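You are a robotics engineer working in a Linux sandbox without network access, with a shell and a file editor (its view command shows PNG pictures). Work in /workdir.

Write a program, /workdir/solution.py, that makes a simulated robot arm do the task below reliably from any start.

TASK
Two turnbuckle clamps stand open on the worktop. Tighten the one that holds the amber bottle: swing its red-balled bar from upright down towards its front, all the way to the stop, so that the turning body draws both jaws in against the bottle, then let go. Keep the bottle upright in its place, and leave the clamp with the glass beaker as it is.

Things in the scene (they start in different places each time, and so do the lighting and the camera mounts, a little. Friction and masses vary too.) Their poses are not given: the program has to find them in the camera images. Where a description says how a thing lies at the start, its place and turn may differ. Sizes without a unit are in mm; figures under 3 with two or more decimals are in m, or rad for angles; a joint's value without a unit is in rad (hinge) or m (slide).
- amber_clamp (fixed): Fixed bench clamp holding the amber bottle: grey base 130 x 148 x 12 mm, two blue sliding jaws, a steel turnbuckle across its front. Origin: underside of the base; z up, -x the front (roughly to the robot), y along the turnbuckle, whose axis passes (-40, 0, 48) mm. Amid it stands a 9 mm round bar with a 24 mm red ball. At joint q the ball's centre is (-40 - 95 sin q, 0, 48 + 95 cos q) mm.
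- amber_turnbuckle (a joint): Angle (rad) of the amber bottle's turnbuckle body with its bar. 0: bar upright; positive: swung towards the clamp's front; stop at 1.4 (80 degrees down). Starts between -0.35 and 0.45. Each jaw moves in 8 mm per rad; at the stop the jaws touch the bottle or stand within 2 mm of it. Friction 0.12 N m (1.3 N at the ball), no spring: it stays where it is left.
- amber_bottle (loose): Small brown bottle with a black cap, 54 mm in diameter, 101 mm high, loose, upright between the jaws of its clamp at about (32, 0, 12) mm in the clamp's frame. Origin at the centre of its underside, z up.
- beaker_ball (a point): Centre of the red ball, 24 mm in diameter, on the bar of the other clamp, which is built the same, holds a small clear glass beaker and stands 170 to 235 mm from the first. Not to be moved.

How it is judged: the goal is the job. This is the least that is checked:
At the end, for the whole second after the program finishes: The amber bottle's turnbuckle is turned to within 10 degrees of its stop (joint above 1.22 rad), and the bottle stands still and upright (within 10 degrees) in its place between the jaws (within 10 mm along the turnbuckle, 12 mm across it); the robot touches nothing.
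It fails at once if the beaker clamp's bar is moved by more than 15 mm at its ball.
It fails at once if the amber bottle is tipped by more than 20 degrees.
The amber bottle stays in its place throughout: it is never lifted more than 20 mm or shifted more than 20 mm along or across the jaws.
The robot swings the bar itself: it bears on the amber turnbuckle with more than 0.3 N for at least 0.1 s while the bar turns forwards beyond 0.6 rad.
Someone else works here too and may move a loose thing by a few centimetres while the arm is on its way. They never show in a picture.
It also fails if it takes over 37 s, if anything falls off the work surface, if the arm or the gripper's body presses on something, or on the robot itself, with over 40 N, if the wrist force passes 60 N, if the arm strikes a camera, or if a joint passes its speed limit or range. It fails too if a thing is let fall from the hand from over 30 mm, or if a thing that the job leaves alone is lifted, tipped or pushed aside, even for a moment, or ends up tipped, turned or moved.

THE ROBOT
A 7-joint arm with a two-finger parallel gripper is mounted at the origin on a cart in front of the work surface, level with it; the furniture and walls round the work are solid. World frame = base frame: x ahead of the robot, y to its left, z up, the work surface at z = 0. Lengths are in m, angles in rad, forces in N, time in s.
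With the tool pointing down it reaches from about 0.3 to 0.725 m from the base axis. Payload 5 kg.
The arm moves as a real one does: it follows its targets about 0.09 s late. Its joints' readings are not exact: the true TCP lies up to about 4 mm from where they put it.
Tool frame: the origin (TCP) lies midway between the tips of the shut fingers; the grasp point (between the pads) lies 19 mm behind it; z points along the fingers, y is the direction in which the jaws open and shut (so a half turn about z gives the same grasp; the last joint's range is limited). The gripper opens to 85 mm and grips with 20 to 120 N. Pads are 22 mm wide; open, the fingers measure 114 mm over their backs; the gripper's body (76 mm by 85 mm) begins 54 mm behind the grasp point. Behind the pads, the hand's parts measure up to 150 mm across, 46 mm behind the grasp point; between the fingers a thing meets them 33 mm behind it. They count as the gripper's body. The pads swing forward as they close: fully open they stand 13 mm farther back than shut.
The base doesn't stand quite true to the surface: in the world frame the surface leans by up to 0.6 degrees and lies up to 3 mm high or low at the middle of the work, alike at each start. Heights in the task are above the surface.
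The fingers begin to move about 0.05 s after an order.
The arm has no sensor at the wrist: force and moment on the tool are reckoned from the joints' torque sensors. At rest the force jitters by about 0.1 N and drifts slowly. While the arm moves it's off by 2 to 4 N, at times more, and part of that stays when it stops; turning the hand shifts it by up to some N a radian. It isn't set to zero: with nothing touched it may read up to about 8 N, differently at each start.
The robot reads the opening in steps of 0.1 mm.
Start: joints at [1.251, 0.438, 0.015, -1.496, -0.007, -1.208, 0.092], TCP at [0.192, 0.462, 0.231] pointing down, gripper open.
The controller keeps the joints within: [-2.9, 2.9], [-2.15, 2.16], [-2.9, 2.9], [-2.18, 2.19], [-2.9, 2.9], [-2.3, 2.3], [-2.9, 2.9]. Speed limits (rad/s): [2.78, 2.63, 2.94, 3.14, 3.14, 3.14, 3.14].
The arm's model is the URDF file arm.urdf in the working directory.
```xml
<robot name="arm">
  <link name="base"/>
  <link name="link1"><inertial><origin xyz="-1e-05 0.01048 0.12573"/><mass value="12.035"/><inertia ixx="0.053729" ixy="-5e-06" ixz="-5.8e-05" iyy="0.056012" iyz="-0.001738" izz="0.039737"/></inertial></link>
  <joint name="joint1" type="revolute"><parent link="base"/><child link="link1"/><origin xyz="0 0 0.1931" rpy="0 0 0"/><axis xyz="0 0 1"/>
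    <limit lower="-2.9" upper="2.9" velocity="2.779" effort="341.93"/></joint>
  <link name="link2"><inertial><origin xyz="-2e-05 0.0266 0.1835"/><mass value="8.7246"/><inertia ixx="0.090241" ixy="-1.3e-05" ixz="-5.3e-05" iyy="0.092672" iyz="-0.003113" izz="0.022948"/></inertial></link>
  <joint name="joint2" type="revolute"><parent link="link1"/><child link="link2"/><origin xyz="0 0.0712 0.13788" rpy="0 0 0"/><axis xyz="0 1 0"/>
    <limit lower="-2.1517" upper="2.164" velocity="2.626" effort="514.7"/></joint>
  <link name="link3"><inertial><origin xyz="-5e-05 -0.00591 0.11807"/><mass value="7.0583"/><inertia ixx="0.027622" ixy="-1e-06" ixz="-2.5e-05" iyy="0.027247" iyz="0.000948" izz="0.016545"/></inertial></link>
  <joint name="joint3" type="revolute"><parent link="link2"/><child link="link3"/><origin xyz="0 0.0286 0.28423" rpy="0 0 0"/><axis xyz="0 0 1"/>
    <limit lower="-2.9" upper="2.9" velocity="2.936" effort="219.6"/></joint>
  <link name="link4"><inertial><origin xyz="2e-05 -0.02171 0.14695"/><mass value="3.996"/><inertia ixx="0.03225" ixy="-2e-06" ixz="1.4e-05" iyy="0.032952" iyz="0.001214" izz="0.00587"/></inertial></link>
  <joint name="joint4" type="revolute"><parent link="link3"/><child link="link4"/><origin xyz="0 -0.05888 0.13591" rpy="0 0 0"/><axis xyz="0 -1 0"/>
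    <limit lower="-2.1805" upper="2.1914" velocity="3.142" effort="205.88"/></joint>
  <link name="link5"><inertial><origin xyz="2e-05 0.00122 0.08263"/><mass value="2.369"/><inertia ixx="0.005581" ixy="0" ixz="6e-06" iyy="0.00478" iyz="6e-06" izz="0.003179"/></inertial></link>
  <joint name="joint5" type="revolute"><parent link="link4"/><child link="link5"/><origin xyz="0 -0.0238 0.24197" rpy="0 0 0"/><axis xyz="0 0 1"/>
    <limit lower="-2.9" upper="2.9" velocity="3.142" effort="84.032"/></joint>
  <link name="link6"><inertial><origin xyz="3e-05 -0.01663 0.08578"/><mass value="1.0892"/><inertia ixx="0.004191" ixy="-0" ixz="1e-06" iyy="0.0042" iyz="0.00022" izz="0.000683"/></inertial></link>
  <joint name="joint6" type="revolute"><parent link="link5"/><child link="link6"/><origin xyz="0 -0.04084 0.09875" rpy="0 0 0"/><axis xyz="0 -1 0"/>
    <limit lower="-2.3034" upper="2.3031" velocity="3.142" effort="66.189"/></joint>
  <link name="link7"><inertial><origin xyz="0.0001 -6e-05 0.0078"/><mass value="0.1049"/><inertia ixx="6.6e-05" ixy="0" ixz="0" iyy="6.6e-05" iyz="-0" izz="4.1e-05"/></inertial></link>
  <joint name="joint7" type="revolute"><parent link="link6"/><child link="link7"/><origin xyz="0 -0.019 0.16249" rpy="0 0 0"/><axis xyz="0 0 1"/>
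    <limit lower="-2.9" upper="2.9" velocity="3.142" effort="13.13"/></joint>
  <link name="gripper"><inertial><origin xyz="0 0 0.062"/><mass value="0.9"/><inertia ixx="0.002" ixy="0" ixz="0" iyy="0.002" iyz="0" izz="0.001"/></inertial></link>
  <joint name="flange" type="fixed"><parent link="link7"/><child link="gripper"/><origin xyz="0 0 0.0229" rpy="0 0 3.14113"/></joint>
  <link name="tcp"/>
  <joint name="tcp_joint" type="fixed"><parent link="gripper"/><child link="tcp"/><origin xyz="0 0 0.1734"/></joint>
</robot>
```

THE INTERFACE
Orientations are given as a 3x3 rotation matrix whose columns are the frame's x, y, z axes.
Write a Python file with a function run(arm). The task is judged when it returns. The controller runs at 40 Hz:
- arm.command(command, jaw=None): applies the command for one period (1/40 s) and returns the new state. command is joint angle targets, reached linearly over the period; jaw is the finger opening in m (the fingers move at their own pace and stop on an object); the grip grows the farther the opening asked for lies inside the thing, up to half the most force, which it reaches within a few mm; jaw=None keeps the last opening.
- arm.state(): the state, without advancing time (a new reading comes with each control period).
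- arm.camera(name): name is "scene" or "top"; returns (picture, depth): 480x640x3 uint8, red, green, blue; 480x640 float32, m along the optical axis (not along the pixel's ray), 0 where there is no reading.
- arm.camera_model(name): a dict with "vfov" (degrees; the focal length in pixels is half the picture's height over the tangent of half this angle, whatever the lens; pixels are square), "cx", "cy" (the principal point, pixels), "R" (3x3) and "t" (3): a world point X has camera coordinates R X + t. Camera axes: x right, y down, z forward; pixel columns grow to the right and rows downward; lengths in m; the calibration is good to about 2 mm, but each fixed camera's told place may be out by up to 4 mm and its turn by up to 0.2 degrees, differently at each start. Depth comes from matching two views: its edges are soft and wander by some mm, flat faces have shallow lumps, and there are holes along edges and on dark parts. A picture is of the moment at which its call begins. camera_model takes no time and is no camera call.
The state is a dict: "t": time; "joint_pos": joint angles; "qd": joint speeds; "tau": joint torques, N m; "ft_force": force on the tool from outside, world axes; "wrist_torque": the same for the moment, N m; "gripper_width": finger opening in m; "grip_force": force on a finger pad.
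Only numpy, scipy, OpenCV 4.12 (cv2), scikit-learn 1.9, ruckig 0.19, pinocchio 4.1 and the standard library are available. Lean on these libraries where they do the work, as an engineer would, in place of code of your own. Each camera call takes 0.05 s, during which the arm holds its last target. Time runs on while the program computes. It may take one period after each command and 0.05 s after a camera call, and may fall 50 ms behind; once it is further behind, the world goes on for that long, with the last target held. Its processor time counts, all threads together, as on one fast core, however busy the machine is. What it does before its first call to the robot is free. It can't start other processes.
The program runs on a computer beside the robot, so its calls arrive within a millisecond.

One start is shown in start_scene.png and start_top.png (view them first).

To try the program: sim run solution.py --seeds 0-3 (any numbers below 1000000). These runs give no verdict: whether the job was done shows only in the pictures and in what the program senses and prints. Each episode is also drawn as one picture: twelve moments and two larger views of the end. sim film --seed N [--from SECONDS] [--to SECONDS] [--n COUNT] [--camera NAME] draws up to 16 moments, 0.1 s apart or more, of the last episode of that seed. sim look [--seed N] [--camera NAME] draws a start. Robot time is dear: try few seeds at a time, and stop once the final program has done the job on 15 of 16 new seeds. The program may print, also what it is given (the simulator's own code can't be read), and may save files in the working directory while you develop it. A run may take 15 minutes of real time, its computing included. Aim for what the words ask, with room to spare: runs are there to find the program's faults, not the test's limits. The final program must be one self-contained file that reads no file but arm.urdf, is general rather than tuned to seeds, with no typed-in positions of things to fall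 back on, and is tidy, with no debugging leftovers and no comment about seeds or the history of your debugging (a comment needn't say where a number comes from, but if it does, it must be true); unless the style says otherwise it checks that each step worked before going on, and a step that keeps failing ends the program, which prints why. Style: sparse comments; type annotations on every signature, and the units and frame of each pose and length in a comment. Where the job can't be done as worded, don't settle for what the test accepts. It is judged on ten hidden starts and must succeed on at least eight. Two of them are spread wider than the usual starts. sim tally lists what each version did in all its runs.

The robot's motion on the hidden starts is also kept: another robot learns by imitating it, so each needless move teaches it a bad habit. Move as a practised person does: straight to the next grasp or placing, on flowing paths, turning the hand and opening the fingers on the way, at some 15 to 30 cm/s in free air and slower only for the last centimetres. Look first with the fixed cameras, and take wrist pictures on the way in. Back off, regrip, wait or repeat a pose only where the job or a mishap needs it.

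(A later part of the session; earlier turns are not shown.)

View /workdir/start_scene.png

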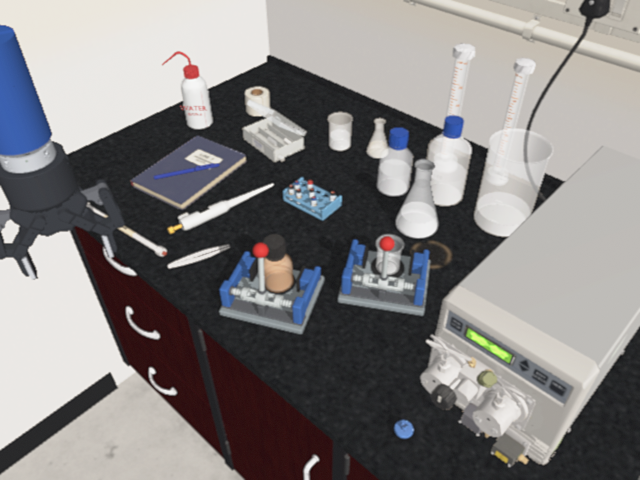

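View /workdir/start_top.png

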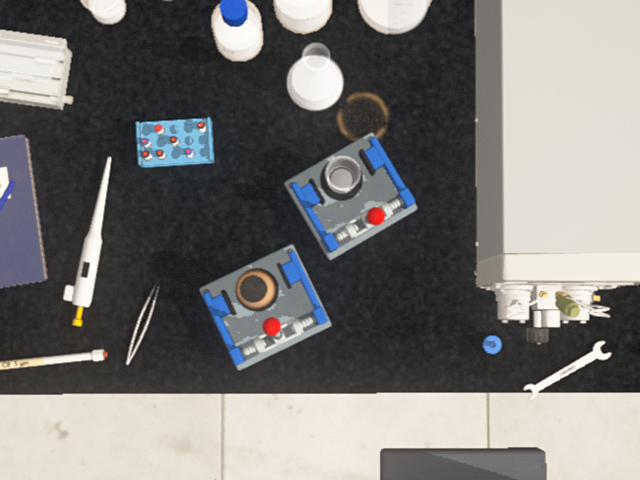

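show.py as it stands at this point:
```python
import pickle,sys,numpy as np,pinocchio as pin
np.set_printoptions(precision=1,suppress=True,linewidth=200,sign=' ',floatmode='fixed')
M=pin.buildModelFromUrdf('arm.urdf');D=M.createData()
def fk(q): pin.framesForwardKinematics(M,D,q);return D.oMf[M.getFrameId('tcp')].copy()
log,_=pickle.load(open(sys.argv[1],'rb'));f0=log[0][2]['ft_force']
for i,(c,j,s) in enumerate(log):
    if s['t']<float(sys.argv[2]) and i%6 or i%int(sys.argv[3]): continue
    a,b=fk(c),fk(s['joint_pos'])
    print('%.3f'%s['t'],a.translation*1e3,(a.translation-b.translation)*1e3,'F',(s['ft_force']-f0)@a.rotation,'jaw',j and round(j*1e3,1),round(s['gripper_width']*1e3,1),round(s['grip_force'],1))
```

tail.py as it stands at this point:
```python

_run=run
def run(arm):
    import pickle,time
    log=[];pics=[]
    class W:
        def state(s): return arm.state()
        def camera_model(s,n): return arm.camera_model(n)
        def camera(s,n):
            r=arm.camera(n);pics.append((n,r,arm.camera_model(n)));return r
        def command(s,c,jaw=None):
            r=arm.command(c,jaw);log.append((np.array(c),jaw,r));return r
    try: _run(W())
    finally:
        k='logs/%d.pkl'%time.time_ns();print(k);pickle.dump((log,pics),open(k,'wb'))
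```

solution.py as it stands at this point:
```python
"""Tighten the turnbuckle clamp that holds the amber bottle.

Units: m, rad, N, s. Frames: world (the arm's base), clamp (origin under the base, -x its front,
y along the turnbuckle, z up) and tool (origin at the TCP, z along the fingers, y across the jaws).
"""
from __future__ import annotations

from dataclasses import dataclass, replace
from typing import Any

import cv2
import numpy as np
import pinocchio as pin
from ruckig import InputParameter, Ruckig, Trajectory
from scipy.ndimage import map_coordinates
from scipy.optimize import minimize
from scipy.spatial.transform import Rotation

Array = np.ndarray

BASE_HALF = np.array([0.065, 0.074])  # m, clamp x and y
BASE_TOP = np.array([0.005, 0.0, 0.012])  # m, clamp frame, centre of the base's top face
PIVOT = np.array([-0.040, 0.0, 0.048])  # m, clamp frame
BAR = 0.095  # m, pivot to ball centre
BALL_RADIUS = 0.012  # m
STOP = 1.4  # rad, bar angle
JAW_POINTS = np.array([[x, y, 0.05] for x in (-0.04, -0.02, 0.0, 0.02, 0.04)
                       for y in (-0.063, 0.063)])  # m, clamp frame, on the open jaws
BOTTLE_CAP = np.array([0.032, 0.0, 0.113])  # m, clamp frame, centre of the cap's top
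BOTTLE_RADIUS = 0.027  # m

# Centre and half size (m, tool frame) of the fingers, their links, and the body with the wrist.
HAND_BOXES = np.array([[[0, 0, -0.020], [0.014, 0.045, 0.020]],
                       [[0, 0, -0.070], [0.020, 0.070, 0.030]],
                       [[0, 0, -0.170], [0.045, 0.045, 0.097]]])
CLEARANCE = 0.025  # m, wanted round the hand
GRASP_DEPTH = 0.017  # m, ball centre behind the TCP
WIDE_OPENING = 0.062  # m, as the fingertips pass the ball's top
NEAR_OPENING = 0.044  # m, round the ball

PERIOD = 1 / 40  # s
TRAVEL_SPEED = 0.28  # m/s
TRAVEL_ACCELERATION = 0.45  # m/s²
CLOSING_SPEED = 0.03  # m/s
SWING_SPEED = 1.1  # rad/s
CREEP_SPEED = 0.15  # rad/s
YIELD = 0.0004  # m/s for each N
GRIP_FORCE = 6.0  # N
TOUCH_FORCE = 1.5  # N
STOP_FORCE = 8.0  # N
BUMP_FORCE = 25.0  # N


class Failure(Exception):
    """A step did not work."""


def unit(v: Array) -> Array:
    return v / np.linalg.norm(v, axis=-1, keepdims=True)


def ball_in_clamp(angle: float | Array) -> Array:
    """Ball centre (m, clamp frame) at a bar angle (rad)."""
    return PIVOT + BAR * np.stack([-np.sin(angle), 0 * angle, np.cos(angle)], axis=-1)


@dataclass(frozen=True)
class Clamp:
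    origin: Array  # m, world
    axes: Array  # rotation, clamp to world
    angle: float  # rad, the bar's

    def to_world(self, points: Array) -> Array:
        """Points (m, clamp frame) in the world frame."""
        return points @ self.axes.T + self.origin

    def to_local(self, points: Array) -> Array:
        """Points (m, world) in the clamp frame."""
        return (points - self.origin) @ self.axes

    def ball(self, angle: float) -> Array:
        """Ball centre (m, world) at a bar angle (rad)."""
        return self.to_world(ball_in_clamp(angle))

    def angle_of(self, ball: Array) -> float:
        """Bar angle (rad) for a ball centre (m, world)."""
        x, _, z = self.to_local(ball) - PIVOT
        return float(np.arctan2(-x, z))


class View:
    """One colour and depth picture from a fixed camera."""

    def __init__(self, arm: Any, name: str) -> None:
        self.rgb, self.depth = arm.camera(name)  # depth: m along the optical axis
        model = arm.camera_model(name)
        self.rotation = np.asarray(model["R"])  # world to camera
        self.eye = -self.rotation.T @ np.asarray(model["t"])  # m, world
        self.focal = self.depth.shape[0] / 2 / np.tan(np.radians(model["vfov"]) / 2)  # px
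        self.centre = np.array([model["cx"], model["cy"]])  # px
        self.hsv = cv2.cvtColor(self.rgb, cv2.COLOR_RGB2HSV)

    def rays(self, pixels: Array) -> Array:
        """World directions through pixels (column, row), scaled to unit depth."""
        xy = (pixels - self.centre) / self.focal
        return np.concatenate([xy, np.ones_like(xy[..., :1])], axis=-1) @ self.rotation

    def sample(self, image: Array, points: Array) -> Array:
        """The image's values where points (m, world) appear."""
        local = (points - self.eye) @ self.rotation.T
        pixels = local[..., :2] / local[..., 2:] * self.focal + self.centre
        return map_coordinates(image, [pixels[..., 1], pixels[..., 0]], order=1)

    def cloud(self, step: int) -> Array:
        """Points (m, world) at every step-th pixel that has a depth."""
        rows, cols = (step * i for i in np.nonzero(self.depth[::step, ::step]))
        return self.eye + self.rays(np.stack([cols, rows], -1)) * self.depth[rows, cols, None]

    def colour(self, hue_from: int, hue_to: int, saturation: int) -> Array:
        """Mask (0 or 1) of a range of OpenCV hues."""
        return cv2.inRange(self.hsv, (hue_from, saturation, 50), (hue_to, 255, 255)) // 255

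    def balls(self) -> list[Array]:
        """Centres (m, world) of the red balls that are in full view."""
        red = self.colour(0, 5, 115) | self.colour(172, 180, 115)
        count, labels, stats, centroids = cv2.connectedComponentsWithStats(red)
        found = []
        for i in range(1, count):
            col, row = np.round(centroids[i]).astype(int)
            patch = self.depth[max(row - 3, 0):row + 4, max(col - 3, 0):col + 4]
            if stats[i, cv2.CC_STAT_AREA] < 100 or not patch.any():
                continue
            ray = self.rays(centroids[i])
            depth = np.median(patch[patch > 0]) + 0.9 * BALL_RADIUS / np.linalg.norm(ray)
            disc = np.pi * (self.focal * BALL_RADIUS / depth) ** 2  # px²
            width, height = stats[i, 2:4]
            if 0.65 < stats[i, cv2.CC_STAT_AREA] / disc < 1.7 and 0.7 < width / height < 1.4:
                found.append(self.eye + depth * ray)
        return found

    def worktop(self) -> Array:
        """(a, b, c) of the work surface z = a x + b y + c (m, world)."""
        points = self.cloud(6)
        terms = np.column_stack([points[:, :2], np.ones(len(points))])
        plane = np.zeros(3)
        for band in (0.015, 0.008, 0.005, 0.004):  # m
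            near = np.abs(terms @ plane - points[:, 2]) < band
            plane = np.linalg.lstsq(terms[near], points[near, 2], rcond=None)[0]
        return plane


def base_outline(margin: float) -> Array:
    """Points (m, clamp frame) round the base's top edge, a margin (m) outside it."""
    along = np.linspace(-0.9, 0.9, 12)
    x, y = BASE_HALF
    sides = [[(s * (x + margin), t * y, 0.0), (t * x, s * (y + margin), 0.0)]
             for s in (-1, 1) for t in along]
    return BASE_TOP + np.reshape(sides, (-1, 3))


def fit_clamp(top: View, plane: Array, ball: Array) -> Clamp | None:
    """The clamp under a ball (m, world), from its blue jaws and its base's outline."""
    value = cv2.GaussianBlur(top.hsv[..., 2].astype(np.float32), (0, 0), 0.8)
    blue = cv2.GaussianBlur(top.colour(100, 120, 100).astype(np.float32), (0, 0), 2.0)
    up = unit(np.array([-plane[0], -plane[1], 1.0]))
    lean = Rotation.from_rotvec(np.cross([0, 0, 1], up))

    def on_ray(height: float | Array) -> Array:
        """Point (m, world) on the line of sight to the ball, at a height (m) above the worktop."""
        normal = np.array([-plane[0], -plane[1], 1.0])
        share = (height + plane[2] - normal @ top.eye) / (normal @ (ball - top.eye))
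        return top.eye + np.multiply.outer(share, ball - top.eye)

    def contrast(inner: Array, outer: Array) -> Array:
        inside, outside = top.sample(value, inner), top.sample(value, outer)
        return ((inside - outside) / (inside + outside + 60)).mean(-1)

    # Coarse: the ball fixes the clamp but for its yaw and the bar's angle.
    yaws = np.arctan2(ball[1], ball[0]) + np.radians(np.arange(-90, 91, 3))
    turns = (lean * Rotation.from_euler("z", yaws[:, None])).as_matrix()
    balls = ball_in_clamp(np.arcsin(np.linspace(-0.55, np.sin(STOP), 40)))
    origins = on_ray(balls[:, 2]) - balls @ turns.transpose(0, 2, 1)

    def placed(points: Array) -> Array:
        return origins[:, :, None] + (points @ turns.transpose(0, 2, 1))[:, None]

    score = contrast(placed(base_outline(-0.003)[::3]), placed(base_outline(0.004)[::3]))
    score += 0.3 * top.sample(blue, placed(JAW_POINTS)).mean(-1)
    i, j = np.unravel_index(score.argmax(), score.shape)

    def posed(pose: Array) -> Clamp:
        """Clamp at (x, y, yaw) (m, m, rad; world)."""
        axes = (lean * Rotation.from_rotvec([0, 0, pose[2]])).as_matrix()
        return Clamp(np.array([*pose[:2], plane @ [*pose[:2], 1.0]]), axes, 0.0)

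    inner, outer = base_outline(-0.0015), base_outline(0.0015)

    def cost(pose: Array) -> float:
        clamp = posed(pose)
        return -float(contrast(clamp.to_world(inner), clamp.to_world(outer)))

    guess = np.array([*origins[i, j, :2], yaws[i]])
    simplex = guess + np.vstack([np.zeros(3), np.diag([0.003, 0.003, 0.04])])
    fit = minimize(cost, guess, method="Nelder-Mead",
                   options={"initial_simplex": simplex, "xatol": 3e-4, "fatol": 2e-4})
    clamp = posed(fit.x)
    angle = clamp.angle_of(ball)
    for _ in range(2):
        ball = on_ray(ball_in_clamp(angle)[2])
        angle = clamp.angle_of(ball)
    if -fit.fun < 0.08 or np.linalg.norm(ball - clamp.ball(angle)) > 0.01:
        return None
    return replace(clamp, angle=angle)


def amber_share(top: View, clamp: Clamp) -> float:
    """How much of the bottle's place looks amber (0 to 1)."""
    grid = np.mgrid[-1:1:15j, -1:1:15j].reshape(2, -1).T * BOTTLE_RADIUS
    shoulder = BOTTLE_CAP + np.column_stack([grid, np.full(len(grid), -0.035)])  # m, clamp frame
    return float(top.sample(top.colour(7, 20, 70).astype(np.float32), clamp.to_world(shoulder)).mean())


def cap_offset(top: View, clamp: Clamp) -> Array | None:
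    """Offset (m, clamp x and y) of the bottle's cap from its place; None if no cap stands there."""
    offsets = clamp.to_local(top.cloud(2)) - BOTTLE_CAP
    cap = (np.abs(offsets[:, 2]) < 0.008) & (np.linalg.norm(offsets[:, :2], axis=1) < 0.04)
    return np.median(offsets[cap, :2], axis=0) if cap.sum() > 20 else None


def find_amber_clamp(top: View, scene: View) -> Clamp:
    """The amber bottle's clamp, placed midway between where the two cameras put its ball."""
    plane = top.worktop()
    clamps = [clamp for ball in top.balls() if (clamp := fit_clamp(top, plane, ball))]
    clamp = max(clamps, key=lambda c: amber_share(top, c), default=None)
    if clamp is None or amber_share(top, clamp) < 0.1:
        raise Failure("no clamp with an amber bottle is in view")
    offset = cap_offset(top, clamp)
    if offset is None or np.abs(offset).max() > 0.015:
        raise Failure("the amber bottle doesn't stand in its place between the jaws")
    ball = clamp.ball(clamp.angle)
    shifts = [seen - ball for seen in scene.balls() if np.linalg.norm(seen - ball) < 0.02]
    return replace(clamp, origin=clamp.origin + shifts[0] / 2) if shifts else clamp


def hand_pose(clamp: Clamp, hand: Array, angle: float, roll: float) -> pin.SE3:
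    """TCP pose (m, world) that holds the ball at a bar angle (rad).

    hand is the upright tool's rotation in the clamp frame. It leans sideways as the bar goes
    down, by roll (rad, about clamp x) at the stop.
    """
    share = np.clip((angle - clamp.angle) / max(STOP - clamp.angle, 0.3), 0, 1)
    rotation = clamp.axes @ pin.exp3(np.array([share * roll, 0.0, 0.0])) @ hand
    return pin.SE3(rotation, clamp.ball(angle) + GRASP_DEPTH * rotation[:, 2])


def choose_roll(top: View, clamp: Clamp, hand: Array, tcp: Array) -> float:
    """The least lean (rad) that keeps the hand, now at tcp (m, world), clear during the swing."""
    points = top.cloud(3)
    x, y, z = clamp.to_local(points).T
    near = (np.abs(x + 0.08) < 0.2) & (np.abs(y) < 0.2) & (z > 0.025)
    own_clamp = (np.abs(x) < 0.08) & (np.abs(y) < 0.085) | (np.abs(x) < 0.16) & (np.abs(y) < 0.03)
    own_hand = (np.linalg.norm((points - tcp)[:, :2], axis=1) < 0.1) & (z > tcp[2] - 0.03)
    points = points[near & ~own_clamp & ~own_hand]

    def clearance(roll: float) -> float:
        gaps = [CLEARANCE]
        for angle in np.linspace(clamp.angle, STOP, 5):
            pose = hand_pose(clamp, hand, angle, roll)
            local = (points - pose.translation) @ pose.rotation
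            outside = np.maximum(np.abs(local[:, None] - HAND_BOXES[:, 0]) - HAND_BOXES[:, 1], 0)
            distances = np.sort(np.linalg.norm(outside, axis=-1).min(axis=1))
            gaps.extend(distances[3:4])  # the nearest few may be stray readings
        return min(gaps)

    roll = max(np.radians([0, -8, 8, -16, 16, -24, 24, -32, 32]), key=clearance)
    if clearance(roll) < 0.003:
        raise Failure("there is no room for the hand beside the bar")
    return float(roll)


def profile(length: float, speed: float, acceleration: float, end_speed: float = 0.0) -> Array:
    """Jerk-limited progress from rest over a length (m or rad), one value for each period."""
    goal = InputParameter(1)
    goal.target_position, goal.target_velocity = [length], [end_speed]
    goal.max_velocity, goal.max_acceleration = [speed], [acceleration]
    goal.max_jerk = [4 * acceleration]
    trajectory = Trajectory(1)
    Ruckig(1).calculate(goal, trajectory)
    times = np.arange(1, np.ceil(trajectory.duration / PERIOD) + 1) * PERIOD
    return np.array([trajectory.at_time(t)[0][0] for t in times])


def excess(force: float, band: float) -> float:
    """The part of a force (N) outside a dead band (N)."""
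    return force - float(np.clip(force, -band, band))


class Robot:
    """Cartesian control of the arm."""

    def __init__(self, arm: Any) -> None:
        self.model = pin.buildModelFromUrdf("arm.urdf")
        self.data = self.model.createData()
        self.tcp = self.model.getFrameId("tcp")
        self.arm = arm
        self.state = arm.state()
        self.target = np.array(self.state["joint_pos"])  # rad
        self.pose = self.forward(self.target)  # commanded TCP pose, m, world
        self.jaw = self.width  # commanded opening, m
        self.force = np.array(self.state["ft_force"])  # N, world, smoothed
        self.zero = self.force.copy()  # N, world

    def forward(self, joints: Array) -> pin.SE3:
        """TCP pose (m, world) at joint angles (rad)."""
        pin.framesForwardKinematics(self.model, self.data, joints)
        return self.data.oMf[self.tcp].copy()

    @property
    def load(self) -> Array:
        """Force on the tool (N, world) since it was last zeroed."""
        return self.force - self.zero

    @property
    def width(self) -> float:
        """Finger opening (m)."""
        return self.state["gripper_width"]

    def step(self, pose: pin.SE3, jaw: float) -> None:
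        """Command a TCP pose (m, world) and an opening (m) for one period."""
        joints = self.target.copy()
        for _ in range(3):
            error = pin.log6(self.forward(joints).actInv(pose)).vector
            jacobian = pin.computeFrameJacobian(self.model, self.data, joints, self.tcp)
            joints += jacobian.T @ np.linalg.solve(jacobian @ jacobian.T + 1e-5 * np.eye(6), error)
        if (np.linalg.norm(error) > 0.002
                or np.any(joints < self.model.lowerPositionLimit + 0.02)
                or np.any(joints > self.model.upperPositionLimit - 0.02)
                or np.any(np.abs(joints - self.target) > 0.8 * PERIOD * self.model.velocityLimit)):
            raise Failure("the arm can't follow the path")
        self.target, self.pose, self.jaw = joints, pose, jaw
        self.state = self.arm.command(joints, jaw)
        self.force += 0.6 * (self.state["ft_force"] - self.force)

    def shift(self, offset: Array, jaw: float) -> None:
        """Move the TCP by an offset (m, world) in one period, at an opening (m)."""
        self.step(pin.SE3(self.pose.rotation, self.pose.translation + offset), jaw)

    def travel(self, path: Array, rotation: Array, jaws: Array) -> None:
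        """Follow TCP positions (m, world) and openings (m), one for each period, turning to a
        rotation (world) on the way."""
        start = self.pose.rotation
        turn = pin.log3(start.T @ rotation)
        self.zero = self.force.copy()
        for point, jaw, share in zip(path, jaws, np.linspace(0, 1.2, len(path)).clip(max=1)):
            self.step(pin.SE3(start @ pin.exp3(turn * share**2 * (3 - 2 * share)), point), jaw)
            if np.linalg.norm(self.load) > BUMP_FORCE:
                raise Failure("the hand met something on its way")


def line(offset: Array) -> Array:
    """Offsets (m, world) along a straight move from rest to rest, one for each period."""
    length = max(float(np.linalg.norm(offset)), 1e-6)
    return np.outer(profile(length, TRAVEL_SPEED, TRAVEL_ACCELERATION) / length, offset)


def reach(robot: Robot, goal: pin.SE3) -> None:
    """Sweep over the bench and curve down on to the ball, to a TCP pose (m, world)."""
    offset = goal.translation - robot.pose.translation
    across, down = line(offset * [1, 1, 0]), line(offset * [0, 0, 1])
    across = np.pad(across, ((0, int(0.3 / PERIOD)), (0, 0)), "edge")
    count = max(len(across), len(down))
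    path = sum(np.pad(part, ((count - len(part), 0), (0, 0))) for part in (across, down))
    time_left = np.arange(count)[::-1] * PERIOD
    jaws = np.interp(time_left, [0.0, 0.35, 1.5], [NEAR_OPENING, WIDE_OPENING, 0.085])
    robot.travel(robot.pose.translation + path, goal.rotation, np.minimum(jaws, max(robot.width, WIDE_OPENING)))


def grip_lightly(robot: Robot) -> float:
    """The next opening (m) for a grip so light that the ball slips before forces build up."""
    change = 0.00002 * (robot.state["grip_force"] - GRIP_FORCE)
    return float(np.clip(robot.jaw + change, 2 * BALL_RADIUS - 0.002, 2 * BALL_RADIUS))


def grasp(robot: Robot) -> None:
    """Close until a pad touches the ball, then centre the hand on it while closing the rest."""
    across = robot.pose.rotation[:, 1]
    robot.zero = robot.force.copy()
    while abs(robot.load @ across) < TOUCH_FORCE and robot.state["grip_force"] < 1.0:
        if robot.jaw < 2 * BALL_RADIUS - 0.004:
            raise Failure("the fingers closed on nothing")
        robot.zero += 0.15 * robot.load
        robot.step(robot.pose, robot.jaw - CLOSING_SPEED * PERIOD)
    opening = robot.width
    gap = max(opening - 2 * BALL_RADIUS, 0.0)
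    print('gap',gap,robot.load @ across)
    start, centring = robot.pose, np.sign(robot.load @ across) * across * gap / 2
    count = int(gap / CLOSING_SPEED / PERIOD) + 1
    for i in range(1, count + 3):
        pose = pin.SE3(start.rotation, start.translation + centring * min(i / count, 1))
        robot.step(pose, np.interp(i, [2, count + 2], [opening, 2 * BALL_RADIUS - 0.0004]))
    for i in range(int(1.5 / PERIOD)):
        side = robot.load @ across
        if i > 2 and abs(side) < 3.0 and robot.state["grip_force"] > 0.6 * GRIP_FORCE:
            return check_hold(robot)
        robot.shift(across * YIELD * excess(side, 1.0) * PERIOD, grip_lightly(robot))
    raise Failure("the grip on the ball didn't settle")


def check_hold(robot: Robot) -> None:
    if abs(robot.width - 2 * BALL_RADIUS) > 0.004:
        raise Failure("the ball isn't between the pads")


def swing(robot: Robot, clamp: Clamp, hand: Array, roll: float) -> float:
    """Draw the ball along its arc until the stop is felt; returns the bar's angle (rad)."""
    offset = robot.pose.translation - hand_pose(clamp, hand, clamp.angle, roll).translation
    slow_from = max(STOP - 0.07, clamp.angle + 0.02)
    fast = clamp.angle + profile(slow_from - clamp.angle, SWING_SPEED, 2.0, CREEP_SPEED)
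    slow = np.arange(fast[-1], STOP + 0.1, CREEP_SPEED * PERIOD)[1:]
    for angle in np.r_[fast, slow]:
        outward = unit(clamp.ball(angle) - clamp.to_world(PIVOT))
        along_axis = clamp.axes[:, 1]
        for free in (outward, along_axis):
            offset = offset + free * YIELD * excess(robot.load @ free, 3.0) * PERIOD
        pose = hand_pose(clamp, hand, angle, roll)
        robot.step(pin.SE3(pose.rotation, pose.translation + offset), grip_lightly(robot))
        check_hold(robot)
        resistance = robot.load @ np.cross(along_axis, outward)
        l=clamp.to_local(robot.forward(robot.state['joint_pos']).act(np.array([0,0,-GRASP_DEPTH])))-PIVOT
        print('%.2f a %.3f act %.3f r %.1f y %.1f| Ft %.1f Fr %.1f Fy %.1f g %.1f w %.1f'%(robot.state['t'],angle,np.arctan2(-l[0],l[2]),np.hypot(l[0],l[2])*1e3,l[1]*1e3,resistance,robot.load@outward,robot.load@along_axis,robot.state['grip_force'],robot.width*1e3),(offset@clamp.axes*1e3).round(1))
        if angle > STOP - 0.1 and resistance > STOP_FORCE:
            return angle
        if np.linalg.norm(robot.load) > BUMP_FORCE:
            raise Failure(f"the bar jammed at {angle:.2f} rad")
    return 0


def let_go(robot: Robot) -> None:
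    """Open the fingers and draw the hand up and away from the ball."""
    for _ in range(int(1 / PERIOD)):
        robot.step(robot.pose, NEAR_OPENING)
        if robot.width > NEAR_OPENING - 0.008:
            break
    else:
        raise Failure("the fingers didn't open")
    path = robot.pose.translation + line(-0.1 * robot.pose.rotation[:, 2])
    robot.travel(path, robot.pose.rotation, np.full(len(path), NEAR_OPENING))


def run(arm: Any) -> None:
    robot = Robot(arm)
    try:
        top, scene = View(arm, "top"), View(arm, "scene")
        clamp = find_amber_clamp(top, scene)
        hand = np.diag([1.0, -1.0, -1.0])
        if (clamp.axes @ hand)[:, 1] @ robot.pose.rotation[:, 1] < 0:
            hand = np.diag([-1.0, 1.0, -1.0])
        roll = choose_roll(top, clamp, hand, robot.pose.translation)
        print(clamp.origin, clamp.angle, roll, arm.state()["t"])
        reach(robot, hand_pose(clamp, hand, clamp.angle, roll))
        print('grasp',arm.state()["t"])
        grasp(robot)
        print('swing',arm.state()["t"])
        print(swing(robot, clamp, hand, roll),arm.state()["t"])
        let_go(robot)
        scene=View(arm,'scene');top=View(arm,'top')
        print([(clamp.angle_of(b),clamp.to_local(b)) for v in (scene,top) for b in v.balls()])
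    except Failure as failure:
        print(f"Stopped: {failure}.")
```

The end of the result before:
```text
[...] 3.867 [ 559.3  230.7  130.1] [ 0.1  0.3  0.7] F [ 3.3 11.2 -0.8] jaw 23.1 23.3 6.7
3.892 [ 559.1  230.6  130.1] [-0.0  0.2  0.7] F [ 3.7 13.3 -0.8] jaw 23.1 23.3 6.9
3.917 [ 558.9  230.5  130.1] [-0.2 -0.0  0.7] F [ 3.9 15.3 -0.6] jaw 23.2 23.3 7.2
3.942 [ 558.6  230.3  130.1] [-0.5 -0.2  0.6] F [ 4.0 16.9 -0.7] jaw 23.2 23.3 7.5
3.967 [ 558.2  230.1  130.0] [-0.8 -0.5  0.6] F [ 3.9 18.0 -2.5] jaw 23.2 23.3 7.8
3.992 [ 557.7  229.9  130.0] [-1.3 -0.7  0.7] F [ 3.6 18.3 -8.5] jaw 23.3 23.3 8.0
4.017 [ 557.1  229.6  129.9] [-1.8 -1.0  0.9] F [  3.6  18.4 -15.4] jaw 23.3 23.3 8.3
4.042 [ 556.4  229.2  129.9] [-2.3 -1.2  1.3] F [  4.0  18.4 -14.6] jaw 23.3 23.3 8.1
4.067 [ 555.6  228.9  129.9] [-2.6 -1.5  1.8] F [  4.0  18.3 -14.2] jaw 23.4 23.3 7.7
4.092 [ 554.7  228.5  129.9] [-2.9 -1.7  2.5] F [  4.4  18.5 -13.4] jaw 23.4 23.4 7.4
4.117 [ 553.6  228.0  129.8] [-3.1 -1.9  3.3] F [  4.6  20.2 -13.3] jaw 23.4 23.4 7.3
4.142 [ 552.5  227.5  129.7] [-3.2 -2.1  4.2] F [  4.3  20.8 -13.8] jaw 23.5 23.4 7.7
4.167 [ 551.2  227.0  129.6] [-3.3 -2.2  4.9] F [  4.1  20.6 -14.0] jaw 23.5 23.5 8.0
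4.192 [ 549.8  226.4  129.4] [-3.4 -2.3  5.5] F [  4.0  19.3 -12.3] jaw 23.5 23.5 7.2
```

```bash
cd /workdir; python - <<'E'
s=open('solution.py').read()
a=s.index("# Centre and half size");b=s.index("class Failure")
s=s[:a]+'''# Centre and half size (m, tool frame) of the fingers, their links, and the body with the wrist.
HAND_BOXES = np.array([[[0, 0, -0.020], [0.014, 0.045, 0.020]],
                       [[0, 0, -0.070], [0.020, 0.070, 0.030]],
                       [[0, 0, -0.170], [0.045, 0.045, 0.097]]])
CLEARANCE = 0.025  # m, wanted round the hand
NEAR_REACH = 0.36  # m from the base axis; nearer than this the hand leans to spare the elbow
GRASP_DEPTH = 0.016  # m, ball centre behind the TCP
WIDE_OPENING = 0.062  # m, as the fingertips pass the ball's top
NEAR_OPENING = 0.044  # m, round the ball

PERIOD = 1 / 40  # s
LAG = 0.085  # s, of the joints behind their targets
TRACKING_GAIN = 1.0
TRAVEL_SPEED = 0.28  # m/s
TRAVEL_ACCELERATION = 0.45  # m/s²
CLOSING_SPEED = 0.035  # m/s
SWING_SPEED = 1.3  # rad/s
SWING_ACCELERATION = 2.2  # rad/s²
CREEP_SPEED = 0.22  # rad/s
YIELD = 0.001  # m/s for each N
GRIP_FORCE = 7.0  # N
STOP_FORCE = 4.0  # N, sudden rise in the bar's resistance
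BUMP_FORCE = 30.0  # N
ATTEMPTS = 3


'''+s[b:]
a=s.index("def hand_pose");
s=s[:a]+'''def smoothstep(share: float) -> float:
    share = min(max(share, 0.0), 1.0)
    return share**2 * (3 - 2 * share)


@dataclass(frozen=True)
class Hold:
    """How the hand holds the ball: from above, with the pads across the bar's swing."""

    upright: Array  # rotation, tool to clamp
    lean: Array  # rotation vector (rad, clamp frame) taken on as the bar goes down

    def pose(self, clamp: Clamp, angle: float) -> pin.SE3:
        """TCP pose (m, world) at a bar angle (rad)."""
        rotation = clamp.axes @ pin.exp3(self.lean * smoothstep(angle / STOP)) @ self.upright
        return pin.SE3(rotation, clamp.ball(angle) + GRASP_DEPTH * rotation[:, 2])


def choose_hold(top: View, clamp: Clamp, tcp: pin.SE3) -> Hold:
    """The hold nearest the present TCP pose (m, world) that keeps the hand clear of things."""
    side = np.copysign(1.0, clamp.axes[:, 1] @ tcp.rotation[:, 1])
    pitch = np.clip((NEAR_REACH - np.linalg.norm(clamp.ball(STOP)[:2])) / 0.3, 0.0, 0.35)  # rad
    holds = [Hold(np.diag([-side, side, -1.0]), np.array([roll, pitch, 0.0]))
             for roll in np.radians([0, -8, 8, -16, 16, -24, 24, -32, 32])]

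    points = top.cloud(3)
    x, y, z = clamp.to_local(points).T
    near = (np.abs(x + 0.08) < 0.2) & (np.abs(y) < 0.2) & (z > 0.025)
    own_clamp = (np.abs(x) < 0.08) & (np.abs(y) < 0.085) | (np.abs(x) < 0.16) & (np.abs(y) < 0.03)
    from_tcp = points - tcp.translation
    own_hand = (np.linalg.norm(from_tcp[:, :2], axis=1) < 0.1) & (from_tcp[:, 2] > -0.03)
    points = points[near & ~own_clamp & ~own_hand]

    def clearance(hold: Hold) -> float:
        """Least gap (m) between the hand and anything else during the swing."""
        gaps = [CLEARANCE]
        for angle in np.linspace(clamp.angle, STOP, 5):
            pose = hold.pose(clamp, angle)
            local = (points - pose.translation) @ pose.rotation
            outside = np.maximum(np.abs(local[:, None] - HAND_BOXES[:, 0]) - HAND_BOXES[:, 1], 0)
            distances = np.sort(np.linalg.norm(outside, axis=-1).min(axis=1))
            gaps.extend(distances[3:4])  # the nearest few may be stray readings
        return min(gaps)

    hold = max(holds, key=clearance)
    if clearance(hold) < 0.003:
        raise Failure("there is no room for the hand beside the bar")
    return hold


'''+s[s.index("def profile("):s.index("class Robot")]+'''class Robot:
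    """Cartesian control of the arm."""

    def __init__(self, arm: Any) -> None:
        self.model = pin.buildModelFromUrdf("arm.urdf")
        self.data = self.model.createData()
        self.tcp = self.model.getFrameId("tcp")
        self.arm = arm
        self.state = arm.state()
        self.target = np.array(self.state["joint_pos"])  # rad
        self.expected = self.target.copy()  # rad, where the lagging joints should be
        self.correction = np.zeros_like(self.target)  # rad
        self.pose = self.forward(self.target)  # commanded TCP pose, m, world
        self.jaw = self.width  # commanded opening, m
        self.force = np.array(self.state["ft_force"])  # N, world, smoothed
        self.zero = self.force.copy()  # N, world

    def forward(self, joints: Array) -> pin.SE3:
        """TCP pose (m, world) at joint angles (rad)."""
        pin.framesForwardKinematics(self.model, self.data, joints)
        return self.data.oMf[self.tcp].copy()

    @property
    def load(self) -> Array:
        """Force on the tool (N, world) since it was last zeroed."""
        return self.force - self.zero

    @property
    def width(self) -> float:
        """Finger opening (m)."""
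        return self.state["gripper_width"]

    def step(self, pose: pin.SE3, jaw: float) -> None:
        """Command a TCP pose (m, world) and an opening (m) for one period."""
        joints = self.target.copy()
        for _ in range(3):
            error = pin.log6(self.forward(joints).actInv(pose)).vector
            jacobian = pin.computeFrameJacobian(self.model, self.data, joints, self.tcp)
            joints += jacobian.T @ np.linalg.solve(jacobian @ jacobian.T + 1e-5 * np.eye(6), error)
        if (np.linalg.norm(error) > 0.002
                or np.any(joints < self.model.lowerPositionLimit + 0.03)
                or np.any(joints > self.model.upperPositionLimit - 0.03)
                or np.any(np.abs(joints - self.target) > 0.7 * PERIOD * self.model.velocityLimit)):
            raise Failure("the arm can't follow the path")
        self.target, self.pose, self.jaw = joints, pose, jaw
        self.state = self.arm.command(joints + self.correction, jaw)
        self.force += 0.6 * (self.state["ft_force"] - self.force)
        # Friction holds a joint back as it starts or reverses: aim beyond by what it is behind.
        self.expected += (joints - self.expected) * PERIOD / (LAG + PERIOD)
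        behind = np.clip(self.expected - self.state["joint_pos"], -0.015, 0.015)
        self.correction += 0.5 * (TRACKING_GAIN * behind - self.correction)

    def travel(self, path: Array, rotation: Array, jaws: Array) -> None:
        """Follow TCP positions (m, world) and openings (m), one for each period, turning to a
        rotation (world) on the way."""
        start = self.pose.rotation
        turn = pin.log3(start.T @ rotation)
        self.zero = self.force.copy()
        for point, jaw, share in zip(path, jaws, np.linspace(0, 1.2, len(path))):
            self.step(pin.SE3(start @ pin.exp3(turn * smoothstep(share)), point), jaw)
            if np.linalg.norm(self.load) > BUMP_FORCE:
                raise Failure("the hand met something on its way")


def line(offset: Array) -> Array:
    """Offsets (m, world) along a straight move from rest to rest, one for each period."""
    length = max(float(np.linalg.norm(offset)), 1e-6)
    return np.outer(profile(length, TRAVEL_SPEED, TRAVEL_ACCELERATION) / length, offset)


def reach(robot: Robot, goal: pin.SE3) -> None:
    """Sweep over the bench and curve down on to the ball, to a TCP pose (m, world)."""
    offset = goal.translation - robot.pose.translation
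    across, down = line(offset * [1, 1, 0]), line(offset * [0, 0, 1])
    across = np.pad(across, ((0, round(0.3 / PERIOD)), (0, 0)), "edge")
    count = max(len(across), len(down))
    path = sum(np.pad(part, ((count - len(part), 0), (0, 0))) for part in (across, down))
    time_left = np.arange(count)[::-1] * PERIOD
    jaws = np.interp(time_left, [0.0, 0.35, time_left[0]], [NEAR_OPENING, WIDE_OPENING, robot.jaw])
    robot.travel(robot.pose.translation + path, goal.rotation, jaws)


def light_grip(robot: Robot) -> float:
    """The next opening (m) for a grip so light that the ball slips before forces build up."""
    change = 2e-5 * (robot.state["grip_force"] - GRIP_FORCE)
    return float(np.clip(robot.jaw + change, 2 * BALL_RADIUS - 0.002, 2 * BALL_RADIUS - 0.0004))


def check_grip(robot: Robot) -> None:
    if robot.state["grip_force"] < 1.0 or abs(robot.width - 2 * BALL_RADIUS) > 0.004:
        raise Failure("the ball isn't between the pads")


def grasp(robot: Robot) -> None:
    """Close on the ball, giving way sideways to whichever pad touches first."""
    across = robot.pose.rotation[:, 1]
    robot.zero = robot.force.copy()
    touched = False
    for _ in range(round(3.0 / PERIOD)):
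        side = robot.load @ across
        touched = touched or abs(side) > 1.5 or robot.state["grip_force"] > 0.5
        if not touched:
            robot.zero += 0.15 * robot.load
        jaw = robot.jaw - CLOSING_SPEED * PERIOD * max(1 - abs(side) / 10, 0)
        if jaw < 2 * BALL_RADIUS - 0.0004:
            jaw = light_grip(robot)
            if abs(side) < 5.0 and robot.state["grip_force"] > 0.6 * GRIP_FORCE:
                break
        offset = across * 1.5 * YIELD * excess(side, 1.0) * PERIOD
        robot.step(pin.SE3(robot.pose.rotation, robot.pose.translation + offset), jaw)
    check_grip(robot)


def swing(robot: Robot, clamp: Clamp, hold: Hold) -> None:
    """Draw the ball along its arc, yielding across it, until the stop is felt."""
    offset = robot.pose.translation - hold.pose(clamp, clamp.angle).translation  # m, world
    sweep = max(STOP - 0.05 - clamp.angle, 0.05)  # rad
    fast = clamp.angle + profile(sweep, SWING_SPEED, SWING_ACCELERATION, CREEP_SPEED)
    slow = np.arange(fast[-1], STOP + 0.2, CREEP_SPEED * PERIOD)[1:]
    axis = clamp.axes[:, 1]
    resistances = []  # N
    for angle in np.r_[fast, slow]:
        outward = unit(clamp.ball(angle) - clamp.to_world(PIVOT))
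        for direction in (outward, axis):
            offset = offset + direction * YIELD * excess(robot.load @ direction, 3.0) * PERIOD
        pose = hold.pose(clamp, angle)
        robot.step(pin.SE3(pose.rotation, pose.translation + offset), light_grip(robot))
        check_grip(robot)
        resistances.append(robot.load @ np.cross(axis, outward))
        if angle > STOP - 0.08 and resistances[-1] > min(resistances[-8:]) + STOP_FORCE:
            return
        if np.linalg.norm(robot.load) > BUMP_FORCE:
            raise Failure(f"the bar jammed at about {angle:.2f} rad")
    raise Failure("the stop wasn't felt")


def let_go(robot: Robot) -> None:
    """Open the fingers and draw the hand up and away from the ball."""
    opening = max(robot.jaw, NEAR_OPENING)
    for _ in range(round(1.0 / PERIOD)):
        robot.step(robot.pose, opening)
        if robot.width > NEAR_OPENING - 0.012:
            break
    else:
        raise Failure("the fingers didn't open")
    path = robot.pose.translation + line(-0.1 * robot.pose.rotation[:, 2])
    robot.travel(path, robot.pose.rotation, np.full(len(path), opening))


def seen_angle(views: list[View], clamp: Clamp) -> float | None:
    """The bar's angle (rad), if a camera sees its ball."""
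    for ball in (ball for view in views for ball in view.balls()):
        angle = clamp.angle_of(ball)
        if np.linalg.norm(ball - clamp.ball(angle)) < 0.015:
            return angle
    return None


def bottle_report(views: list[View], clamp: Clamp) -> str:
    offsets = [offset for view in views if (offset := cap_offset(view, clamp)) is not None]
    if any(np.abs(offset).max() < 0.01 for offset in offsets):
        return "the bottle stands in its place"
    return "the bottle seems out of its place" if offsets else "the bottle's cap is not in view"


def tighten(arm: Any) -> str:
    """Do the job and say how it ended."""
    robot = Robot(arm)
    top, scene = View(arm, "top"), View(arm, "scene")
    clamp = find_amber_clamp(top, scene)
    hold = choose_hold(top, clamp, robot.pose)
    for _ in range(ATTEMPTS):
        felt_stop = False
        try:
            reach(robot, hold.pose(clamp, clamp.angle))
            grasp(robot)
            swing(robot, clamp, hold)
            felt_stop = True
        except Failure as failure:
            print(f"Mishap: {failure}.")
        let_go(robot)
        views = [View(arm, "scene"), View(arm, "top")]
        angle = seen_angle(views, clamp)
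        if angle is None and felt_stop:
            return f"stop felt, ball hidden from the cameras; {bottle_report(views, clamp)}"
        if angle is None:
            raise Failure("the ball can't be found again")
        if angle > STOP - (0.12 if felt_stop else 0.05):
            return f"bar seen at {angle:.2f} rad; {bottle_report(views, clamp)}"
        clamp = replace(clamp, angle=angle)
    raise Failure(f"the bar is still at {clamp.angle:.2f} rad after {ATTEMPTS} attempts")


def run(arm: Any) -> None:
    try:
        print(f"Tightened: {tighten(arm)}.")
    except Failure as failure:
        print(f"Stopped: {failure}.")
'''
open('solution.py','w').write(s)
E
cat > tail.py <<'E'

_run=run
def run(arm):
    import pickle,time
    log=[];pics=[];marks={};g=globals()
    def wrap(n):
        f=g[n]
        def w(*a):
            marks[n]=len(log);r=f(*a)
            if n=='find_amber_clamp': marks['clamp']=(r.origin,r.axes,r.angle)
            if n=='choose_hold': marks['lean']=r.lean
            return r
        g[n]=w
    for n in ('find_amber_clamp','choose_hold','reach','grasp','swing','let_go'): wrap(n)
    class W:
        def state(s): return arm.state()
        def camera_model(s,n): return arm.camera_model(n)
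        def camera(s,n):
            r=arm.camera(n);pics.append((n,r,arm.camera_model(n)));return r
        def command(s,c,jaw=None):
            r=arm.command(c,jaw);log.append((np.array(c),jaw,r));return r
    try: _run(W())
    finally:
        k='logs/%d.pkl'%time.time_ns();print(k);pickle.dump((log,pics,marks),open(k,'wb'))
E
cat > show.py <<'E'
import pickle,sys
from solution import *
np.set_printoptions(precision=1,suppress=True,linewidth=200,sign=' ',floatmode='fixed')
M=pin.buildModelFromUrdf('arm.urdf');D=M.createData()
def fk(q): pin.framesForwardKinematics(M,D,q);return D.oMf[M.getFrameId('tcp')].copy()
def load(f):
    log,pics,m=pickle.load(open(f,'rb'));c=Clamp(*m['clamp']);f0=log[m['grasp']+6][2]['ft_force'];R=[]
    for cmd,j,s in log:
        l=c.to_local(fk(s['joint_pos']).act(np.array([0,0,-GRASP_DEPTH])))-PIVOT;a=np.arctan2(-l[0],l[2]);F=(s['ft_force']-f0)@c.axes
        R.append((s['t'],a,np.hypot(l[0],l[2])*1e3,l[1]*1e3,F@[np.cos(a),0,np.sin(a)],F@[-np.sin(a),0,np.cos(a)],F[1],s['grip_force'],j*1e3,s['gripper_width']*1e3))
    return np.array(R),pics,m,c
if __name__=='__main__':
    R,pics,m,c=load(sys.argv[1]);print(m)
    for i in range(m['grasp']-24,m['let_go']+16,int(sys.argv[2])): print('%.2f a %.3f r %.1f y %.1f | Ft %.1f Fr %.1f Fy %.1f | g %.1f jaw %.1f w %.1f'%tuple(R[i]))
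E
rm logs/*; cat solution.py tail.py > dev.py; sim run dev.py --seeds 0; python show.py $(ls logs/* | tail -1) 2
```

```text
seed 0: ran (8.89 s, 0.07 s of it while the program computed)
  peaks (forces smoothed over 0.04 s; joint_speed as a share of its limit): {'wrist_N': 14.69, 'joint_speed': 0.18}
  printed:
    Tightened: bar seen at 1.43 rad; the bottle stands in its place.
    logs/1799217911817314791.pkl
seed 0 drawn, picture: /workdir/pics/film_7_0.png
1 run
{'find_amber_clamp': 0, 'clamp': (array([ 0.6,  0.2,  0.0]), array([[ 0.9, -0.3, -0.0],
       [ 0.3,  0.9, -0.0],
       [ 0.0, -0.0,  1.0]]), 0.07875407589805827), 'choose_hold': 0, 'lean': array([ 0.0,  0.0,  0.0]), 'reach': 0, 'grasp': 109, 'swing': 149, 'let_go': 238}
2.32 a 0.103 r 154.2 y 8.3 | Ft -0.7 Fr 0.9 Fy -0.3 | g 0.0 jaw 64.2 w 64.8
2.37 a 0.091 r 144.9 y 6.5 | Ft -2.2 Fr -1.0 Fy -0.7 | g 0.0 jaw 63.7 w 64.4
2.42 a 0.078 r 136.2 y 5.3 | Ft -1.9 Fr -0.3 Fy 0.2 | g 0.0 jaw 63.2 w 63.8
2.47 a 0.059 r 128.8 y 4.0 | Ft -0.5 Fr 0.6 Fy -0.0 | g 0.0 jaw 62.7 w 63.3
2.52 a 0.051 r 121.7 y 2.9 | Ft -0.3 Fr 0.4 Fy -0.7 | g 0.0 jaw 62.2 w 62.8
2.57 a 0.061 r 114.9 y 2.1 | Ft -0.0 Fr 0.5 Fy -0.4 | g 0.0 jaw 60.7 w 62.2
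2.62 a 0.082 r 108.9 y 1.6 | Ft -0.8 Fr 0.0 Fy -0.1 | g 0.0 jaw 58.1 w 61.0
2.67 a 0.093 r 104.2 y 1.5 | Ft -1.7 Fr -0.3 Fy 0.0 | g 0.0 jaw 55.6 w 58.4
2.72 a 0.085 r 101.1 y 1.6 | Ft -1.4 Fr -0.4 Fy 0.4 | g 0.0 jaw 53.0 w 55.8
2.77 a 0.074 r 98.7 y 1.7 | Ft -1.3 Fr -0.3 Fy 0.0 | g 0.0 jaw 50.4 w 53.2
2.82 a 0.068 r 97.0 y 1.8 | Ft -1.6 Fr -0.0 Fy -0.2 | g 0.0 jaw 47.9 w 50.7
2.87 a 0.066 r 96.2 y 1.7 | Ft -1.8 Fr 0.5 Fy -0.3 | g 0.0 jaw 45.3 w 48.1
2.92 a 0.071 r 95.7 y 1.3 | Ft -1.0 Fr 0.5 Fy -0.1 | g 0.0 jaw 43.1 w 45.5
2.97 a 0.081 r 95.0 y 0.9 | Ft -0.8 Fr 0.7 Fy 0.2 | g 0.0 jaw 41.4 w 43.3
3.02 a 0.086 r 94.8 y 0.4 | Ft -1.1 Fr 0.1 Fy 0.1 | g 0.0 jaw 39.7 w 41.5
3.07 a 0.085 r 94.9 y -0.2 | Ft 0.0 Fr 0.0 Fy 0.0 | g 0.0 jaw 38.0 w 39.9
3.12 a 0.084 r 95.0 y -0.6 | Ft -0.1 Fr -0.3 Fy -0.2 | g 0.0 jaw 36.3 w 38.3
3.17 a 0.084 r 95.0 y -0.6 | Ft -0.4 Fr -0.6 Fy 0.0 | g 0.0 jaw 34.6 w 36.5
3.22 a 0.084 r 95.0 y -0.6 | Ft -0.1 Fr -0.2 Fy -0.1 | g 0.0 jaw 32.8 w 34.7
3.27 a 0.084 r 95.0 y -0.6 | Ft -0.1 Fr -0.2 Fy -0.1 | g 0.0 jaw 31.1 w 33.0
3.32 a 0.084 r 95.0 y -0.6 | Ft -0.3 Fr -0.3 Fy -0.2 | g 0.0 jaw 29.4 w 31.2
3.37 a 0.084 r 95.0 y -0.6 | Ft -0.4 Fr -0.1 Fy -0.3 | g 0.0 jaw 27.6 w 29.6
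3.42 a 0.084 r 95.0 y -0.6 | Ft -0.1 Fr -0.3 Fy -0.1 | g 0.0 jaw 25.9 w 27.8
3.47 a 0.084 r 95.0 y -0.6 | Ft -0.4 Fr -0.4 Fy 0.1 | g 0.0 jaw 24.1 w 26.1
3.52 a 0.084 r 95.0 y -0.4 | Ft -0.4 Fr 1.8 Fy 5.2 | g 2.5 jaw 23.5 w 24.3
3.57 a 0.084 r 94.9 y -0.1 | Ft 0.3 Fr 3.8 Fy 5.7 | g 3.1 jaw 23.3 w 23.6
3.62 a 0.084 r 94.9 y -0.0 | Ft 0.3 Fr 4.5 Fy 6.1 | g 4.7 jaw 23.2 w 23.4
3.67 a 0.084 r 94.9 y -0.0 | Ft 0.3 Fr 5.1 Fy 6.3 | g 6.1 jaw 23.1 w 23.3
3.72 a 0.084 r 94.9 y -0.0 | Ft 0.2 Fr 5.4 Fy 6.6 | g 7.0 jaw 23.1 w 23.3
3.77 a 0.084 r 94.9 y -0.0 | Ft 0.2 Fr 5.6 Fy 6.5 | g 7.3 jaw 23.1 w 23.2
3.82 a 0.084 r 94.9 y -0.0 | Ft 0.4 Fr 5.7 Fy 6.6 | g 7.3 jaw 23.1 w 23.2
3.87 a 0.084 r 94.9 y -0.0 | Ft 0.2 Fr 5.4 Fy 5.9 | g 7.3 jaw 23.1 w 23.2
3.92 a 0.084 r 95.0 y 0.2 | Ft 0.7 Fr 4.3 Fy 0.5 | g 7.0 jaw 23.1 w 23.3
3.97 a 0.085 r 95.0 y 0.5 | Ft 0.5 Fr 3.5 Fy -6.5 | g 7.3 jaw 23.1 w 23.3
4.02 a 0.085 r 95.0 y 0.7 | Ft 0.3 Fr 3.2 Fy -11.0 | g 7.9 jaw 23.1 w 23.3
4.07 a 0.085 r 95.0 y 0.7 | Ft 0.6 Fr 3.5 Fy -12.2 | g 8.1 jaw 23.2 w 23.3
4.12 a 0.085 r 95.0 y 0.7 | Ft 0.5 Fr 3.1 Fy -12.5 | g 8.1 jaw 23.2 w 23.3
4.17 a 0.082 r 94.9 y 0.7 | Ft -2.4 Fr 4.3 Fy -12.3 | g 8.0 jaw 23.3 w 23.3
4.22 a 0.079 r 94.6 y 0.5 | Ft -0.6 Fr 13.9 Fy -8.3 | g 7.1 jaw 23.3 w 23.3
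4.27 a 0.090 r 93.4 y 0.1 | Ft 1.9 Fr 10.9 Fy 2.6 | g 6.1 jaw 23.3 w 23.3
4.32 a 0.126 r 92.2 y 0.2 | Ft 1.2 Fr 9.5 Fy 0.7 | g 6.0 jaw 23.2 w 23.3
4.37 a 0.174 r 92.1 y 0.1 | Ft -0.4 Fr 3.8 Fy 0.2 | g 5.8 jaw 23.2 w 23.3
4.42 a 0.212 r 92.9 y 0.2 | Ft -0.2 Fr -11.3 Fy -0.5 | g 5.4 jaw 23.1 w 23.3
4.47 a 0.240 r 94.1 y 0.2 | Ft 0.7 Fr -11.2 Fy -1.1 | g 5.9 jaw 23.1 w 23.3
4.52 a 0.270 r 95.3 y 0.2 | Ft 0.5 Fr -11.4 Fy -1.8 | g 6.5 jaw 23.0 w 23.2
4.57 a 0.308 r 95.7 y 0.2 | Ft 1.3 Fr -11.3 Fy -2.5 | g 7.0 jaw 23.0 w 23.2
4.62 a 0.362 r 95.2 y 0.1 | Ft 0.8 Fr 9.3 Fy -1.1 | g 7.8 jaw 23.0 w 23.2
4.67 a 0.433 r 94.7 y 0.1 | Ft 0.4 Fr 13.7 Fy -0.2 | g 8.1 jaw 23.1 w 23.2
4.72 a 0.503 r 94.1 y 0.0 | Ft 1.6 Fr 14.3 Fy -0.8 | g 8.1 jaw 23.1 w 23.2
4.77 a 0.569 r 94.0 y 0.0 | Ft 0.5 Fr 8.2 Fy -1.6 | g 7.9 jaw 23.2 w 23.2
4.82 a 0.626 r 94.2 y 0.1 | Ft 0.6 Fr -2.6 Fy -2.8 | g 7.4 jaw 23.2 w 23.2
4.87 a 0.678 r 94.6 y 0.1 | Ft 0.3 Fr -8.4 Fy -4.3 | g 6.9 jaw 23.2 w 23.2
4.92 a 0.734 r 94.9 y 0.1 | Ft 1.5 Fr -9.0 Fy -4.2 | g 6.7 jaw 23.2 w 23.3
4.97 a 0.798 r 95.1 y 0.1 | Ft 0.8 Fr -3.4 Fy -4.0 | g 6.8 jaw 23.2 w 23.3
5.02 a 0.865 r 95.2 y 0.1 | Ft 0.6 Fr -0.5 Fy -4.0 | g 6.9 jaw 23.2 w 23.3
5.07 a 0.925 r 95.3 y 0.1 | Ft 1.3 Fr 1.8 Fy -4.9 | g 7.0 jaw 23.2 w 23.3
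5.12 a 0.977 r 95.3 y 0.1 | Ft 0.7 Fr 3.0 Fy -5.0 | g 7.0 jaw 23.2 w 23.3
5.17 a 1.022 r 95.3 y 0.0 | Ft 1.5 Fr 5.3 Fy -5.9 | g 7.1 jaw 23.2 w 23.3
5.22 a 1.069 r 95.3 y 0.0 | Ft 2.3 Fr 6.5 Fy -5.5 | g 7.1 jaw 23.2 w 23.3
5.27 a 1.119 r 95.3 y -0.0 | Ft 2.0 Fr 6.8 Fy -4.5 | g 7.1 jaw 23.2 w 23.3
5.32 a 1.168 r 95.3 y -0.1 | Ft 0.5 Fr 5.7 Fy -2.3 | g 7.0 jaw 23.2 w 23.3
5.37 a 1.211 r 95.3 y -0.2 | Ft 1.5 Fr 5.8 Fy 1.2 | g 6.9 jaw 23.2 w 23.3
5.42 a 1.243 r 95.3 y -0.3 | Ft 1.1 Fr 4.8 Fy 2.2 | g 6.9 jaw 23.2 w 23.3
5.47 a 1.264 r 95.3 y -0.3 | Ft 1.4 Fr 3.5 Fy 2.3 | g 6.9 jaw 23.2 w 23.3
5.52 a 1.279 r 95.4 y -0.2 | Ft 1.2 Fr 2.7 Fy 0.7 | g 6.9 jaw 23.2 w 23.3
5.57 a 1.292 r 95.4 y -0.2 | Ft 1.4 Fr 2.6 Fy -0.1 | g 6.9 jaw 23.2 w 23.3
5.62 a 1.306 r 95.4 y -0.2 | Ft 1.6 Fr 2.9 Fy 0.8 | g 6.9 jaw 23.2 w 23.3
5.67 a 1.323 r 95.4 y -0.3 | Ft 1.8 Fr 1.3 Fy 1.6 | g 6.9 jaw 23.2 w 23.3
5.72 a 1.340 r 95.5 y -0.4 | Ft 0.9 Fr -0.4 Fy 3.6 | g 7.0 jaw 23.2 w 23.3
5.77 a 1.355 r 95.6 y -0.5 | Ft 1.2 Fr -1.2 Fy 6.7 | g 7.2 jaw 23.2 w 23.3
5.82 a 1.366 r 95.6 y -0.5 | Ft 1.2 Fr -1.1 Fy 8.8 | g 7.4 jaw 23.2 w 23.3
5.87 a 1.373 r 95.6 y -0.6 | Ft 1.6 Fr -0.4 Fy 9.6 | g 7.5 jaw 23.2 w 23.3
5.92 a 1.381 r 95.6 y -0.6 | Ft 1.4 Fr 0.6 Fy 8.6 | g 7.5 jaw 23.2 w 23.3
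5.97 a 1.390 r 95.6 y -0.5 | Ft 1.8 Fr 1.2 Fy 6.4 | g 7.1 jaw 23.2 w 23.3
6.02 a 1.402 r 95.6 y -0.4 | Ft 1.3 Fr 0.9 Fy 5.5 | g 6.7 jaw 23.2 w 23.3
6.07 a 1.415 r 95.6 y -0.4 | Ft 1.4 Fr 0.4 Fy 5.4 | g 6.7 jaw 23.2 w 23.3
6.12 a 1.426 r 95.5 y -0.3 | Ft 12.2 Fr 2.6 Fy 4.2 | g 7.0 jaw 23.2 w 23.3
6.17 a 1.435 r 95.4 y -0.3 | Ft 12.6 Fr 2.9 Fy 4.3 | g 7.1 jaw 44.0 w 23.3
6.22 a 1.442 r 95.6 y -0.5 | Ft 0.3 Fr 0.4 Fy -0.2 | g 0.0 jaw 44.0 w 29.1
6.27 a 1.448 r 96.1 y -0.3 | Ft -0.5 Fr 0.8 Fy -0.4 | g 0.0 jaw 44.0 w 36.5
6.32 a 1.452 r 96.3 y 0.4 | Ft -0.2 Fr 0.8 Fy 0.1 | g 0.0 jaw 44.0 w 43.2
6.37 a 1.454 r 96.3 y 1.4 | Ft -0.2 Fr 0.4 Fy 0.0 | g 0.0 jaw 44.0 w 44.0
6.42 a 1.455 r 96.3 y 1.9 | Ft -0.1 Fr 0.6 Fy 0.0 | g 0.0 jaw 44.0 w 44.0
6.47 a 1.456 r 96.3 y 1.9 | Ft 0.2 Fr 0.8 Fy -0.2 | g 0.0 jaw 44.0 w 44.0
6.52 a 1.456 r 96.3 y 1.9 | Ft 0.0 Fr 0.7 Fy -0.3 | g 0.0 jaw 44.0 w 44.0
```

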